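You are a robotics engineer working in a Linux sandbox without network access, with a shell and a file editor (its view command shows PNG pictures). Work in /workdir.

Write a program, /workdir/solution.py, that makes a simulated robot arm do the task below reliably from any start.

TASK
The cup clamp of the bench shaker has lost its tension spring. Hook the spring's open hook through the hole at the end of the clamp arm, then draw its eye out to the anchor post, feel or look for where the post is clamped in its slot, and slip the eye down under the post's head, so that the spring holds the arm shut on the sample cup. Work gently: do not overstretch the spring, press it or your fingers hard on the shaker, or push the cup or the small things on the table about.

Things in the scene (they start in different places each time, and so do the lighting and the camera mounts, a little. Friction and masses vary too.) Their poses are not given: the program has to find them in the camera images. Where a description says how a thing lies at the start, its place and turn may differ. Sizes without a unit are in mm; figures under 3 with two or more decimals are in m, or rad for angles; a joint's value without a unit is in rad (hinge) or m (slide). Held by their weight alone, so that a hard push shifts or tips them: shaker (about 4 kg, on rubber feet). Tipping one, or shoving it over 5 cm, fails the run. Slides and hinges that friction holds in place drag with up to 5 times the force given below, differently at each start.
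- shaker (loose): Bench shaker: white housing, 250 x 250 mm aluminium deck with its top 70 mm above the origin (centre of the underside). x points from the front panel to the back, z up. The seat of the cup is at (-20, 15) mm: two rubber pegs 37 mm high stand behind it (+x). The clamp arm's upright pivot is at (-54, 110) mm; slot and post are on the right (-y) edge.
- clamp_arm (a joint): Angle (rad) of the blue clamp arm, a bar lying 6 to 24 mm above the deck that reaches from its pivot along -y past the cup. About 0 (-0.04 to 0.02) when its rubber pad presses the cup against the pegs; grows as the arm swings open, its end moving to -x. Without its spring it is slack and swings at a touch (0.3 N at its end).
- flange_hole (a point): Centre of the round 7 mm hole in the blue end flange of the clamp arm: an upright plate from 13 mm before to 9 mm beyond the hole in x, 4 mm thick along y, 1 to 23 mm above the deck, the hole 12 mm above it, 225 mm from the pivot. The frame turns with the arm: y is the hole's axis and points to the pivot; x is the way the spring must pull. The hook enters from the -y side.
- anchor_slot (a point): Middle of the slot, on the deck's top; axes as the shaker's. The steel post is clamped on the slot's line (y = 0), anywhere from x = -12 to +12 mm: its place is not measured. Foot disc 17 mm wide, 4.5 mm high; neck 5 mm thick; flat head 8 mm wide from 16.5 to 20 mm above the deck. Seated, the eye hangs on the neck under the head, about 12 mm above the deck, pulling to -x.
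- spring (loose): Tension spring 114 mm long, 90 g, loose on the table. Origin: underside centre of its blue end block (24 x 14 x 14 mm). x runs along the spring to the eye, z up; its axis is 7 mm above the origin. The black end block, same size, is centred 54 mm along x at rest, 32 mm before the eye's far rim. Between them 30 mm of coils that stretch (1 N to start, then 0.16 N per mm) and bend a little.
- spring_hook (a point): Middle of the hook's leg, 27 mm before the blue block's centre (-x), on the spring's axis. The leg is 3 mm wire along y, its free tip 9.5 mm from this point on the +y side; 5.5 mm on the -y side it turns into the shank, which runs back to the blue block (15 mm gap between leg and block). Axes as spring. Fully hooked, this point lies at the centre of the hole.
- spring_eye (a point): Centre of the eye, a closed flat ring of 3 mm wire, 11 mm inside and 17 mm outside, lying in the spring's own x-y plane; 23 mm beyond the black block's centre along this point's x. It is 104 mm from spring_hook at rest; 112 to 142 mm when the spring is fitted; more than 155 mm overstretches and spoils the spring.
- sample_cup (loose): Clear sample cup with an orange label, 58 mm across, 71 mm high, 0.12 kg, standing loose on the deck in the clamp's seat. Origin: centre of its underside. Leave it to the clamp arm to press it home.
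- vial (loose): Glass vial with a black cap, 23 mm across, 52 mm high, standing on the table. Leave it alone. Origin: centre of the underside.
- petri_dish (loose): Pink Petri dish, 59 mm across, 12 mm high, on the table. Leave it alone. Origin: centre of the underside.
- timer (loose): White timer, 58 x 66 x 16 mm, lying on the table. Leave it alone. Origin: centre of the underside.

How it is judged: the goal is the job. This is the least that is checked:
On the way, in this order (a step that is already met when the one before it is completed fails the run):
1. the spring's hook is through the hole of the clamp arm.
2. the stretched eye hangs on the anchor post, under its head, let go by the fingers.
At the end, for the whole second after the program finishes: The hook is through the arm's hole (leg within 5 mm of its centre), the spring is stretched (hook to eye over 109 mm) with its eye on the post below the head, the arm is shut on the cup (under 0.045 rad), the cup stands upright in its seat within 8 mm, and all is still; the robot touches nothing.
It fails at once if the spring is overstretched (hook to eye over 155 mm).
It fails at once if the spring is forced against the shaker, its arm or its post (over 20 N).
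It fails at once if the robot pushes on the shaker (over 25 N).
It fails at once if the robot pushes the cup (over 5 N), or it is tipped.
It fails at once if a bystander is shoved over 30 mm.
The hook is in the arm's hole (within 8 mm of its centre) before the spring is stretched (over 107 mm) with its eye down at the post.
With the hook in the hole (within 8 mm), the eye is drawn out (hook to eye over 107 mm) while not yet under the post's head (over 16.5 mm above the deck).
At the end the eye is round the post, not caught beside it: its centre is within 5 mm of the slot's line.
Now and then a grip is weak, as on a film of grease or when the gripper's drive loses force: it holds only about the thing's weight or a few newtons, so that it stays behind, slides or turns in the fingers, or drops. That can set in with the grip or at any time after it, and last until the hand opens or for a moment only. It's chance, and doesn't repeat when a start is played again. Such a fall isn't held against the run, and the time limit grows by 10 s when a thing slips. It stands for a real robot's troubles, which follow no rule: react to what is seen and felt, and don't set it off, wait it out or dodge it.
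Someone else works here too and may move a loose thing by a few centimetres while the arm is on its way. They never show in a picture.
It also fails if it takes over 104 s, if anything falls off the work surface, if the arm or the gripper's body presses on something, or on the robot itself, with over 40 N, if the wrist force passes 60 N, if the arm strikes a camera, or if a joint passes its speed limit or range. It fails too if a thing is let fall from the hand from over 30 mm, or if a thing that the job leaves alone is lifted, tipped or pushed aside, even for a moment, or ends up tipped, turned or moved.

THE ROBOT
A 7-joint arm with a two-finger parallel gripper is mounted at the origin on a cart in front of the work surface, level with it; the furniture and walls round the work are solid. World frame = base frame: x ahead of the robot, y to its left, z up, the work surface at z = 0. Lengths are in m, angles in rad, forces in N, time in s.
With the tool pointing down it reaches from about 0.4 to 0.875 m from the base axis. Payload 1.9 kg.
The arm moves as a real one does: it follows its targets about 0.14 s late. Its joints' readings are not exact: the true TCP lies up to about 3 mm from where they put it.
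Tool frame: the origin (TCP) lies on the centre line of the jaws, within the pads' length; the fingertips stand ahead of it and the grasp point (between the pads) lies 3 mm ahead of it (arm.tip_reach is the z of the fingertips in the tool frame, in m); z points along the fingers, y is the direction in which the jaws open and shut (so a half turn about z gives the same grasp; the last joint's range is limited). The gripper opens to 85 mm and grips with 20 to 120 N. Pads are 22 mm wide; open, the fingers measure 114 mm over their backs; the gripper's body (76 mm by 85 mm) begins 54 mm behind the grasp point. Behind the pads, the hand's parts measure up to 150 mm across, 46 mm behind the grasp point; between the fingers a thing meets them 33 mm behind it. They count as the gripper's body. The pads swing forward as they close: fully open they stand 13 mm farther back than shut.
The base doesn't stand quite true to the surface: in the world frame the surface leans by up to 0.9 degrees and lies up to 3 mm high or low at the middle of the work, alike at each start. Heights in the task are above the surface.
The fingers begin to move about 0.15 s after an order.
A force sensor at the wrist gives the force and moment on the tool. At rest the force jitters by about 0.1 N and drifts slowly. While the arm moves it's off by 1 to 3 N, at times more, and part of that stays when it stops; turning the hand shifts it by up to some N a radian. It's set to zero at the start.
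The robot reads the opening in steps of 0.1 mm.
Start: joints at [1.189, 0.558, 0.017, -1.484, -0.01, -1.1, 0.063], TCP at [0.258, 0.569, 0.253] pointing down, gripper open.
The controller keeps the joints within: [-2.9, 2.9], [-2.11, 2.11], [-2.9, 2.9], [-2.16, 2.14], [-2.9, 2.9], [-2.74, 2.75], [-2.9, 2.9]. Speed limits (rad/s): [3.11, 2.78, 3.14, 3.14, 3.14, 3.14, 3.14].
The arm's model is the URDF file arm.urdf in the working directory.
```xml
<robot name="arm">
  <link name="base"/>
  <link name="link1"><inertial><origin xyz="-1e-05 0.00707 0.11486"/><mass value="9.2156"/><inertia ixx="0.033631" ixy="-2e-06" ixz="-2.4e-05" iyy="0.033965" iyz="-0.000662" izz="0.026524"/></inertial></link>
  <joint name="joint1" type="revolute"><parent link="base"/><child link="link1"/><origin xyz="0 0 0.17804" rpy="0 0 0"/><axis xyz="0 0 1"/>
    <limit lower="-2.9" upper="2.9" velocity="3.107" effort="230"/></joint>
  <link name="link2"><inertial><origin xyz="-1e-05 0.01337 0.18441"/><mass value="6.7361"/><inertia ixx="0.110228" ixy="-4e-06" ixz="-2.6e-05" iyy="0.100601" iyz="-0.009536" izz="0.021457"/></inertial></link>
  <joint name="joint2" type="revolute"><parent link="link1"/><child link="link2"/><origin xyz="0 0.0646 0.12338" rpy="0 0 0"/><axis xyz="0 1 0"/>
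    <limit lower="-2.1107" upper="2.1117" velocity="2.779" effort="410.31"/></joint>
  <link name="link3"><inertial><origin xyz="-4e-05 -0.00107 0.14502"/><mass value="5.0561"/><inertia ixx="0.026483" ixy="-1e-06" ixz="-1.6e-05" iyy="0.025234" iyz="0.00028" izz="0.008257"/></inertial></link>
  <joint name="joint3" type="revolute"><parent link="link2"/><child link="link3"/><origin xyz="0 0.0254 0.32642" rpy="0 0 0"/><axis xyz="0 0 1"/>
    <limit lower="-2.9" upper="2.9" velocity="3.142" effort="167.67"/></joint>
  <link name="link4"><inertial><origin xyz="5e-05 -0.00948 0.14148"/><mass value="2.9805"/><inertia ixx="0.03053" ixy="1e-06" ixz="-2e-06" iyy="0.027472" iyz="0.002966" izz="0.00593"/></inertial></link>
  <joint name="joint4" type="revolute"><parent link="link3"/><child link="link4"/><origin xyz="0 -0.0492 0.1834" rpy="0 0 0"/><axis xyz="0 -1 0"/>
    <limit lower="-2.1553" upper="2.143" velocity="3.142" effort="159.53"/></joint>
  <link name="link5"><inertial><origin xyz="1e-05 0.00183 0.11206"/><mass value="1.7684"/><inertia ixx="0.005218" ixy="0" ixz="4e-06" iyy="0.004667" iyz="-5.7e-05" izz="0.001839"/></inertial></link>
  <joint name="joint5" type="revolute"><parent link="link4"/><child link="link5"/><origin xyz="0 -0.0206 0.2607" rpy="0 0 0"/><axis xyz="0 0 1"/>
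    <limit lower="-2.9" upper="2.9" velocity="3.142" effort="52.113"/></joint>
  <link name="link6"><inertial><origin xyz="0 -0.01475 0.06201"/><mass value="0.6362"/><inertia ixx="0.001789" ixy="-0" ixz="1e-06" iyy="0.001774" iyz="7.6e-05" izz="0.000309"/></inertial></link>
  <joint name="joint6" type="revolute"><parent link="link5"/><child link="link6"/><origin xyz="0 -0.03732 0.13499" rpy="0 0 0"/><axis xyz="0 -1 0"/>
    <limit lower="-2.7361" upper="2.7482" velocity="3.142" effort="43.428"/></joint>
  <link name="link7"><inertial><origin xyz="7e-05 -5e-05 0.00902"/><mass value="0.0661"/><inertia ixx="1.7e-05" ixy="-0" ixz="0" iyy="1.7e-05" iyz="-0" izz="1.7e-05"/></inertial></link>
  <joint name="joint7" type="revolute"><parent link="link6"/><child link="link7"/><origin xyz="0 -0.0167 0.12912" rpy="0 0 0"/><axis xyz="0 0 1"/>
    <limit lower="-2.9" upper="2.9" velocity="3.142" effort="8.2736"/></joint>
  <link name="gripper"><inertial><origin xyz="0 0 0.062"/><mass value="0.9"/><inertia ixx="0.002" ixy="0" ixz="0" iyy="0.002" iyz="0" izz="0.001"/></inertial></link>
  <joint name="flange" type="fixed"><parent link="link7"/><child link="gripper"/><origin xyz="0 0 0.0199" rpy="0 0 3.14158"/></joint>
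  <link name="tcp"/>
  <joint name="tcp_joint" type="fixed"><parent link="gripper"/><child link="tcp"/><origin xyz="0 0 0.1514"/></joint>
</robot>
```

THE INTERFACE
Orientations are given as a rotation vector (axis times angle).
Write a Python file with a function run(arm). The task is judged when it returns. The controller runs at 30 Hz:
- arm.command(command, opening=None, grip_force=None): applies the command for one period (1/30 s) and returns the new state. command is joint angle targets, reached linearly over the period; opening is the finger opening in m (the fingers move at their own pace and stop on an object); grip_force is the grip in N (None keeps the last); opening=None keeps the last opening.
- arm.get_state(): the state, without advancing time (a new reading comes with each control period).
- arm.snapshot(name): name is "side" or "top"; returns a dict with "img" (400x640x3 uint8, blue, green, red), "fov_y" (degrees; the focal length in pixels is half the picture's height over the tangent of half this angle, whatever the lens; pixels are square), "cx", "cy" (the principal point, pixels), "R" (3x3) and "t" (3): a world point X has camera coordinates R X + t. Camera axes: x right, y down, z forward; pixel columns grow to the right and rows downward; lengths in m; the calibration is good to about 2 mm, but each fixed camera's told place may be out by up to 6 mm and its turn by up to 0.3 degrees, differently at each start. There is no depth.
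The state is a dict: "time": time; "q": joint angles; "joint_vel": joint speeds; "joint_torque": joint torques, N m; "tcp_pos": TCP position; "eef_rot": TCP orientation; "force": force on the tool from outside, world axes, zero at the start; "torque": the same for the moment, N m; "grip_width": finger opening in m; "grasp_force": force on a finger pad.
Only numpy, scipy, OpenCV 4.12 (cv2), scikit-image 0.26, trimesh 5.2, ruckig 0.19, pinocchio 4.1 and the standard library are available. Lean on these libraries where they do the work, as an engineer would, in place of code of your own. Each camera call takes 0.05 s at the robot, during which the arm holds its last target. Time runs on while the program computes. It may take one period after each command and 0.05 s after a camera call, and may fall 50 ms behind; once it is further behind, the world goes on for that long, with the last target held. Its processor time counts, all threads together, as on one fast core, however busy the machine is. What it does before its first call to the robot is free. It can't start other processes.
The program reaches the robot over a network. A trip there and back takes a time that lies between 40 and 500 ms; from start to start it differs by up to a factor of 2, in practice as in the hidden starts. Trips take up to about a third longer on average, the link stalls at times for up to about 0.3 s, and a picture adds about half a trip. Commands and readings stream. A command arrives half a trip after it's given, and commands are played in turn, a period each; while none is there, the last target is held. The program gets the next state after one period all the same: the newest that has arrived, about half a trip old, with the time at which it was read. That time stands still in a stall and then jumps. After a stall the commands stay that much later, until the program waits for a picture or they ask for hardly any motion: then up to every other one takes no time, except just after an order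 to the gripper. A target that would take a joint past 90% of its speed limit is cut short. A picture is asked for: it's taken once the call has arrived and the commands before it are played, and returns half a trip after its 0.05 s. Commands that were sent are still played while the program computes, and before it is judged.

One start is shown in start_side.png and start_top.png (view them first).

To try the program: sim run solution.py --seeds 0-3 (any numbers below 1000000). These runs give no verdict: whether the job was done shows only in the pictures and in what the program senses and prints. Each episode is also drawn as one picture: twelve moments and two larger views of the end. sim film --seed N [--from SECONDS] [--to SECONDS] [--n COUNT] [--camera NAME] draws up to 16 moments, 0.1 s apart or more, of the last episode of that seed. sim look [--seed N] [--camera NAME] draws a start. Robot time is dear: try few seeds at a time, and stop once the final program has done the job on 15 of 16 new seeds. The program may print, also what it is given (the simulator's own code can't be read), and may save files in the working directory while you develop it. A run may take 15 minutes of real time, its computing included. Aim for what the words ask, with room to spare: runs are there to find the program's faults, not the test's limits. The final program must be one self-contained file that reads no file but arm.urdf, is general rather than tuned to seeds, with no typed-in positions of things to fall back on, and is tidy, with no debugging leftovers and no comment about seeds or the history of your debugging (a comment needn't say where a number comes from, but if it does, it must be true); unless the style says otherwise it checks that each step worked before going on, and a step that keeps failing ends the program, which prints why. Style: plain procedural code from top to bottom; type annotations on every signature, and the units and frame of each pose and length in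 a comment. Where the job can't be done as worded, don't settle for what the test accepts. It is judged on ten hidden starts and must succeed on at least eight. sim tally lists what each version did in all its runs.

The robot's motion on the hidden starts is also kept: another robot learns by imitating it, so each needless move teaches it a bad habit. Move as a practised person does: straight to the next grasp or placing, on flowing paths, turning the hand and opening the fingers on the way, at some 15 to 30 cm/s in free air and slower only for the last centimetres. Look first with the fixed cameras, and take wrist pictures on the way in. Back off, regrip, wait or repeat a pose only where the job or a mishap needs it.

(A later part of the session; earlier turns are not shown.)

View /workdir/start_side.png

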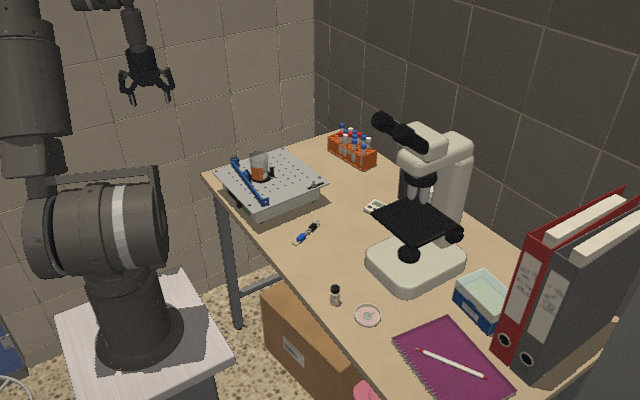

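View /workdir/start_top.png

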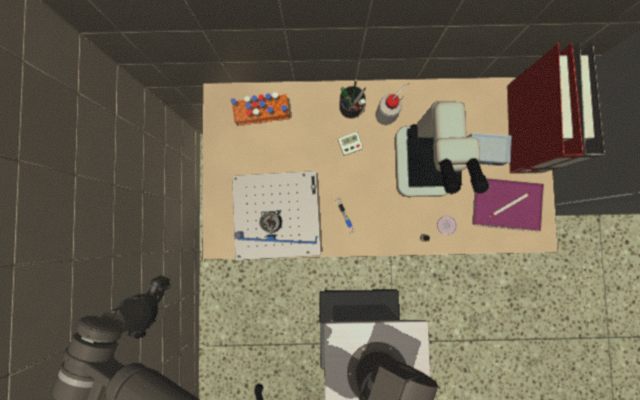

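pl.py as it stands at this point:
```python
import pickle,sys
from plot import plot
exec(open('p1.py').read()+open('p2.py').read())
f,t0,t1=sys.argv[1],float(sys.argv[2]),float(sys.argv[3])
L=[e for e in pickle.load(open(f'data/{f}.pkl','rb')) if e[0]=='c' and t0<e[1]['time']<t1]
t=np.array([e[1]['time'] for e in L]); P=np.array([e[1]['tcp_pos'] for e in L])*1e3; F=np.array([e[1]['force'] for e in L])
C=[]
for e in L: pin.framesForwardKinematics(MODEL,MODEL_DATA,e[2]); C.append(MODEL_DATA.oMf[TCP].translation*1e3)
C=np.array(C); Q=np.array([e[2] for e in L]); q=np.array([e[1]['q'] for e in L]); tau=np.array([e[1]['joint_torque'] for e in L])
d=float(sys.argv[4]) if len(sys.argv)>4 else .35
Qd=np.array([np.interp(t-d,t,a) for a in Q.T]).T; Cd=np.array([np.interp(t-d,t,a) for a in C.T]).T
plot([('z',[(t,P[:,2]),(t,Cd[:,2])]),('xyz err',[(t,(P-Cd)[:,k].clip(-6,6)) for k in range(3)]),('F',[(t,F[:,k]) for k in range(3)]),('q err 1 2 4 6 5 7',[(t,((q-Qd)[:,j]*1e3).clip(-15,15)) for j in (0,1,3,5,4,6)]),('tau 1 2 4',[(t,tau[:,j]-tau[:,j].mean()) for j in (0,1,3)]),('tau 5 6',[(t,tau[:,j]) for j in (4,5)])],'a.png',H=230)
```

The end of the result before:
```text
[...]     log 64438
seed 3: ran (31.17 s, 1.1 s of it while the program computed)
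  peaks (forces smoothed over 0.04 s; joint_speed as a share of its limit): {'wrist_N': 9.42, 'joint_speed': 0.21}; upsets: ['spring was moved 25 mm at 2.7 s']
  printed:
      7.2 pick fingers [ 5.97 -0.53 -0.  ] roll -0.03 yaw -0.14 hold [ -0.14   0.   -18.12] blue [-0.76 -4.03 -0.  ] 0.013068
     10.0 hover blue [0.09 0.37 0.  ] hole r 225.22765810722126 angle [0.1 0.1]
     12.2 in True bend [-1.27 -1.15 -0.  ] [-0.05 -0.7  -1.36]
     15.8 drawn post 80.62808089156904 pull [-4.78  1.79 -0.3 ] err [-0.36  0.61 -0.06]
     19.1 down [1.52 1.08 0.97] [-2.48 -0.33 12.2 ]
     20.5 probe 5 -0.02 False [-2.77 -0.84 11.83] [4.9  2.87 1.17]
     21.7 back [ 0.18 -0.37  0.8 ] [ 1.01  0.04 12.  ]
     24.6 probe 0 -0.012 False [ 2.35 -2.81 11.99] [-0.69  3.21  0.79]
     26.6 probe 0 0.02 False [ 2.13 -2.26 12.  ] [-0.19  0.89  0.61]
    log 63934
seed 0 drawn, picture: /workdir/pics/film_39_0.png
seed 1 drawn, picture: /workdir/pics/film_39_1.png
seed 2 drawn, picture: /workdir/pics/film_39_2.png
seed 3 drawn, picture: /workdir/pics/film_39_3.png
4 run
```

```bash
cd /workdir; export OMP_NUM_THREADS=1 OPENBLAS_NUM_THREADS=1
cat > pics.py <<'E'
import pickle,sys,dbg
exec(open('p1.py').read()+open('p2.py').read())
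O=[]
for a in sys.argv[1:]:
    f,idx=a.split(':'); L=[e for e in pickle.load(open(f'data/{f}.pkl','rb')) if e[0]=='s']
    for i in map(int,idx.split(',')):
        e=L[i]; v=make_view(e[1],e[2]); P=hand_pose(e[3])[:3,3].copy(); P[2]=min(P[2],.11); u,w=project(v,P).astype(int)
        im=cv2.resize((255*(v.image[w-16:w+30,u-52:u+22]/255)**.6).astype(np.uint8),None,fx=8,fy=8,interpolation=cv2.INTER_CUBIC); cv2.putText(im,'%s %d %.1f'%(f,i,e[3]['time']),(5,15),0,.5,(0,0,255)); O.append(im)
dbg.tile('b.png',O,3)
E
python pics.py r2_50297:2,3,4,5,6,10 r2_64438:4,5,7,9,10 r2_11795:5; python pl.py r2_64438 9 25 .3
```

View /workdir/b.png

View /workdir/a.png

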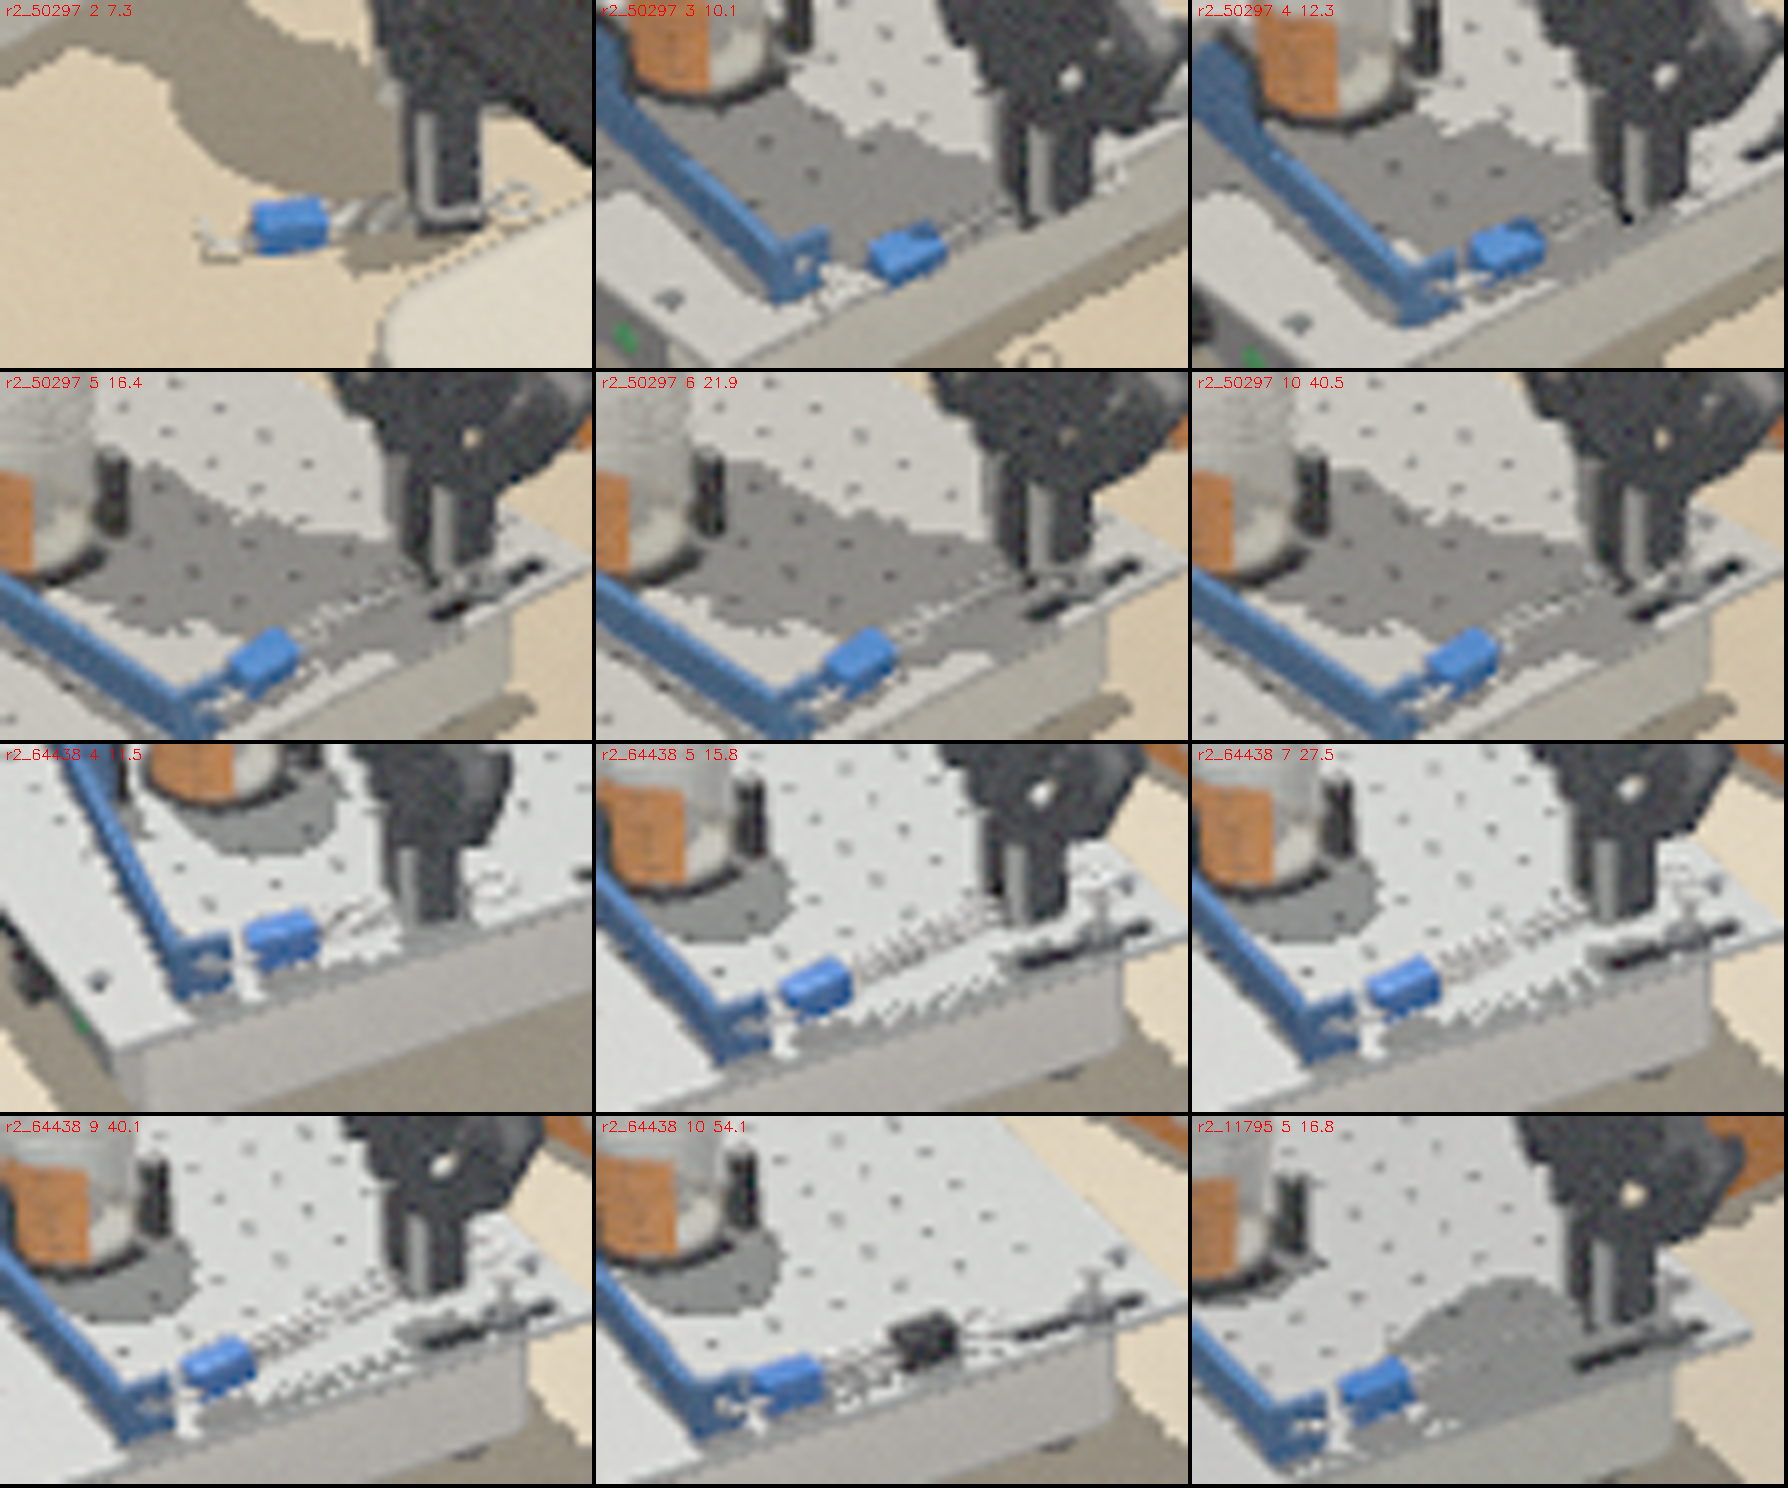

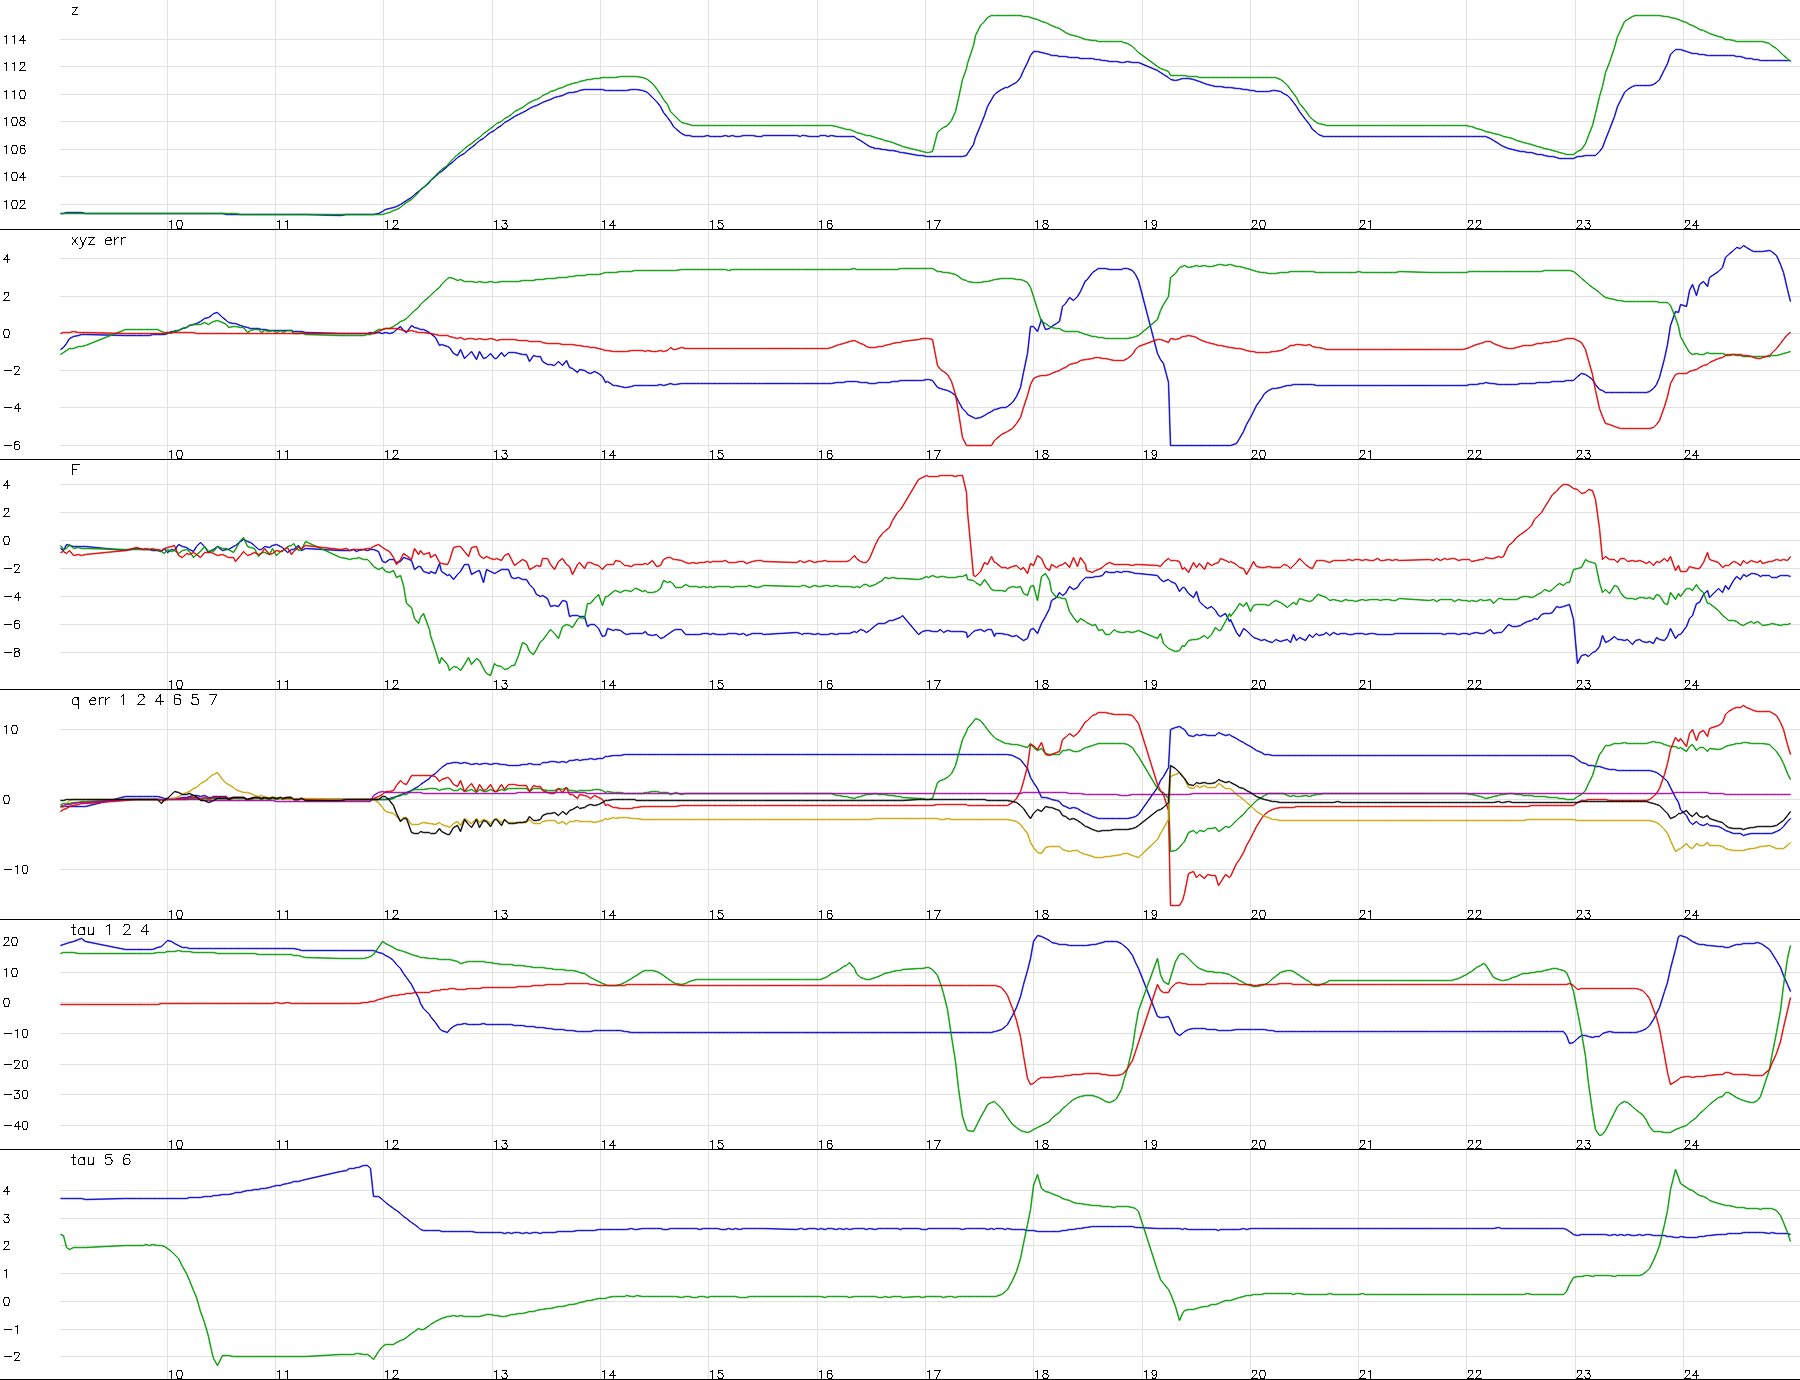

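```bash
cd /workdir; export OMP_NUM_THREADS=1 OPENBLAS_NUM_THREADS=1
cat > t11.py <<'E'
import pickle,glob
exec(open('p1.py').read()+open('p2.py').read())
np.set_printoptions(precision=2,suppress=True,linewidth=200)
for f,a,b in (('r2_50297',6.2,8.4),('r2_11795',5.9,7.6)):
  for e in [e for e in pickle.load(open(f'data/{f}.pkl','rb')) if e[0]=='c' and a<e[1]['time']<b][::2]:
    s=e[1];H=hand_pose(s); print('%.2f'%s['time'],H[:3,3]*1e3,'%.3f'%pin.rpy.matrixToRpy(H[:3,:3])[0],s['force'],s['torque'],'%.1f %.1f'%(s['grip_width']*1e3,s['grasp_force']))
E
python t11.py
```

```text
6.22 [618.96 -18.58  32.05] -0.325 [-1.86  1.33  0.87] [ 0.21 -0.08 -0.02] 26.0 0.0
6.29 [618.35 -19.85  30.65] -0.325 [-1.65  0.85  0.02] [ 0.22 -0.09 -0.03] 26.0 0.0
6.36 [618.11 -20.57  30.22] -0.325 [-1.88  1.04  0.1 ] [ 0.19 -0.09 -0.01] 26.0 0.0
6.42 [617.99 -20.99  30.09] -0.325 [-1.56  1.15  0.43] [ 0.21 -0.08  0.  ] 26.0 0.0
6.45 [617.95 -21.1   30.05] -0.325 [-1.62  0.94  0.25] [ 0.2  -0.09 -0.01] 26.0 0.0
6.55 [617.77 -21.36  29.95] -0.325 [-1.42  1.12  0.38] [ 0.21 -0.09 -0.01] 26.0 0.0
6.62 [617.68 -21.45  29.9 ] -0.325 [-1.27  1.07  0.34] [ 0.19 -0.09 -0.  ] 26.0 0.0
6.69 [617.63 -21.5   29.88] -0.325 [-1.43  0.96  0.52] [ 0.19 -0.08 -0.01] 26.0 0.0
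6.75 [617.59 -21.53  29.86] -0.325 [-1.32  1.04  0.43] [ 0.2  -0.08  0.  ] 26.0 0.0
6.82 [617.59 -21.53  29.84] -0.325 [-1.08  1.53 -0.05] [ 0.24 -0.1   0.  ] 17.6 0.0
7.38 [617.6  -21.55  29.85] -0.325 [-1.2   0.64  0.88] [ 0.08 -0.08  0.02] 13.6 23.2
7.43 [617.59 -21.54  29.84] -0.325 [-1.12  0.64  0.93] [ 0.08 -0.1   0.02] 13.6 23.2
7.51 [617.59 -21.55  29.84] -0.325 [-1.27  0.57  0.92] [ 0.07 -0.08  0.02] 13.6 23.2
7.58 [617.6  -21.55  29.85] -0.325 [-1.18  0.59  0.89] [ 0.07 -0.07  0.02] 13.6 23.2
7.64 [617.59 -21.55  29.85] -0.325 [-1.22  0.57  0.88] [ 0.08 -0.09  0.03] 13.6 23.2
7.72 [617.59 -21.55  29.85] -0.325 [-1.19  0.62  0.95] [ 0.07 -0.08  0.04] 13.6 23.2
7.77 [617.6  -21.55  29.85] -0.325 [-1.21  0.64  0.91] [ 0.07 -0.08  0.02] 13.6 23.2
7.85 [617.59 -21.55  29.85] -0.325 [-1.22  0.65  0.91] [ 0.07 -0.07  0.03] 13.6 23.2
7.90 [617.39 -21.6   29.89] -0.326 [-0.66  1.27 -0.15] [ 0.26 -0.21  0.03] 13.6 23.2
7.98 [615.18 -22.66  32.18] -0.332 [-1.67  0.87 -0.51] [ 0.27 -0.12 -0.01] 13.6 23.2
8.04 [614.12 -23.12  36.64] -0.335 [-2.14  0.24 -1.62] [ 0.18 -0.17  0.02] 13.6 23.2
8.12 [613.87 -20.25  45.57] -0.332 [-1.66  0.91 -1.11] [ 0.22 -0.1  -0.02] 13.6 23.2
8.18 [615.88 -16.29  55.06] -0.326 [-1.47  0.12 -0.76] [ 0.23 -0.14 -0.  ] 13.6 23.3
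8.25 [617.88  -9.79  68.59] -0.315 [-2.52  0.99 -0.75] [ 0.23 -0.16 -0.  ] 13.6 23.3
8.32 [619.73  -2.95  81.32] -0.301 [-2.73  0.32 -0.73] [ 0.23 -0.07 -0.03] 13.6 23.2
8.37 [621.51   2.54  91.2 ] -0.286 [-0.53  1.    0.99] [ 0.2  -0.22  0.  ] 13.6 23.3
5.93 [485.12   1.37  25.5 ] -0.001 [ 1.82 -1.26  0.01] [-0.07 -0.05 -0.03] 26.0 0.0
6.01 [485.29   1.39  24.81] -0.001 [ 1.42 -1.01 -0.02] [-0.04 -0.06 -0.01] 26.0 0.0
6.08 [485.47   1.4   24.74] -0.001 [ 1.35 -0.96  0.01] [-0.05 -0.05 -0.04] 26.0 0.0
6.13 [485.55   1.42  24.74] -0.000 [ 1.25 -1.09 -0.29] [-0.03 -0.06 -0.  ] 26.0 0.0
6.19 [485.57   1.41  24.73] -0.000 [ 1.36 -1.1  -0.31] [-0.03 -0.06 -0.01] 26.0 0.0
6.27 [485.59   1.41  24.74] -0.000 [ 1.39 -1.17 -0.26] [-0.05 -0.05 -0.01] 26.0 0.0
6.33 [485.6    1.42  24.73] -0.000 [ 1.43 -1.08 -0.28] [-0.03 -0.04  0.  ] 26.0 0.0
6.40 [485.6    1.42  24.74] -0.000 [ 1.39 -1.1  -0.36] [-0.04 -0.05 -0.03] 21.3 0.0
6.42 [485.6    1.42  24.74] -0.000 [ 1.37 -1.07 -0.42] [-0.02 -0.04 -0.03] 17.6 0.0
6.95 [485.62   1.4   24.79] -0.001 [-0.22 -0.59 10.33] [0.05 0.23 0.01] 13.2 28.4
7.00 [485.63   1.41  24.8 ] -0.001 [-0.21 -0.52 10.27] [0.03 0.23 0.01] 13.2 28.4
7.08 [485.63   1.41  24.8 ] -0.001 [-0.11 -0.65 10.19] [ 0.05  0.24 -0.  ] 13.2 28.4
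7.14 [485.63   1.41  24.8 ] -0.001 [-0.17 -0.65 10.31] [ 0.03  0.23 -0.01] 13.2 28.4
7.21 [485.62   1.41  24.79] -0.001 [-0.26 -0.65 10.27] [0.04 0.25 0.  ] 13.2 28.4
7.26 [485.62   1.41  24.79] -0.001 [-0.25 -0.65 10.26] [0.05 0.23 0.  ] 13.2 28.4
7.35 [485.62   1.41  24.8 ] -0.001 [-0.13 -0.54 10.33] [ 0.03  0.24 -0.01] 13.2 28.4
7.38 [485.63   1.41  24.79] -0.001 [-0.13 -0.73 10.24] [0.03 0.23 0.  ] 13.2 28.4
7.47 [485.42   1.4   25.06] -0.001 [ 1.55 -0.83 -1.55] [-0.02 -0.08 -0.01] 13.2 27.2
7.54 [483.91   1.25  27.39] -0.001 [ 1.5  -0.64 -2.16] [-0.04 -0.05 -0.01] 13.2 27.2
7.58 [483.02   1.15  30.4 ] -0.001 [ 2.05 -1.12 -2.55] [-0.04 -0.06 -0.02] 13.2 27.2
```

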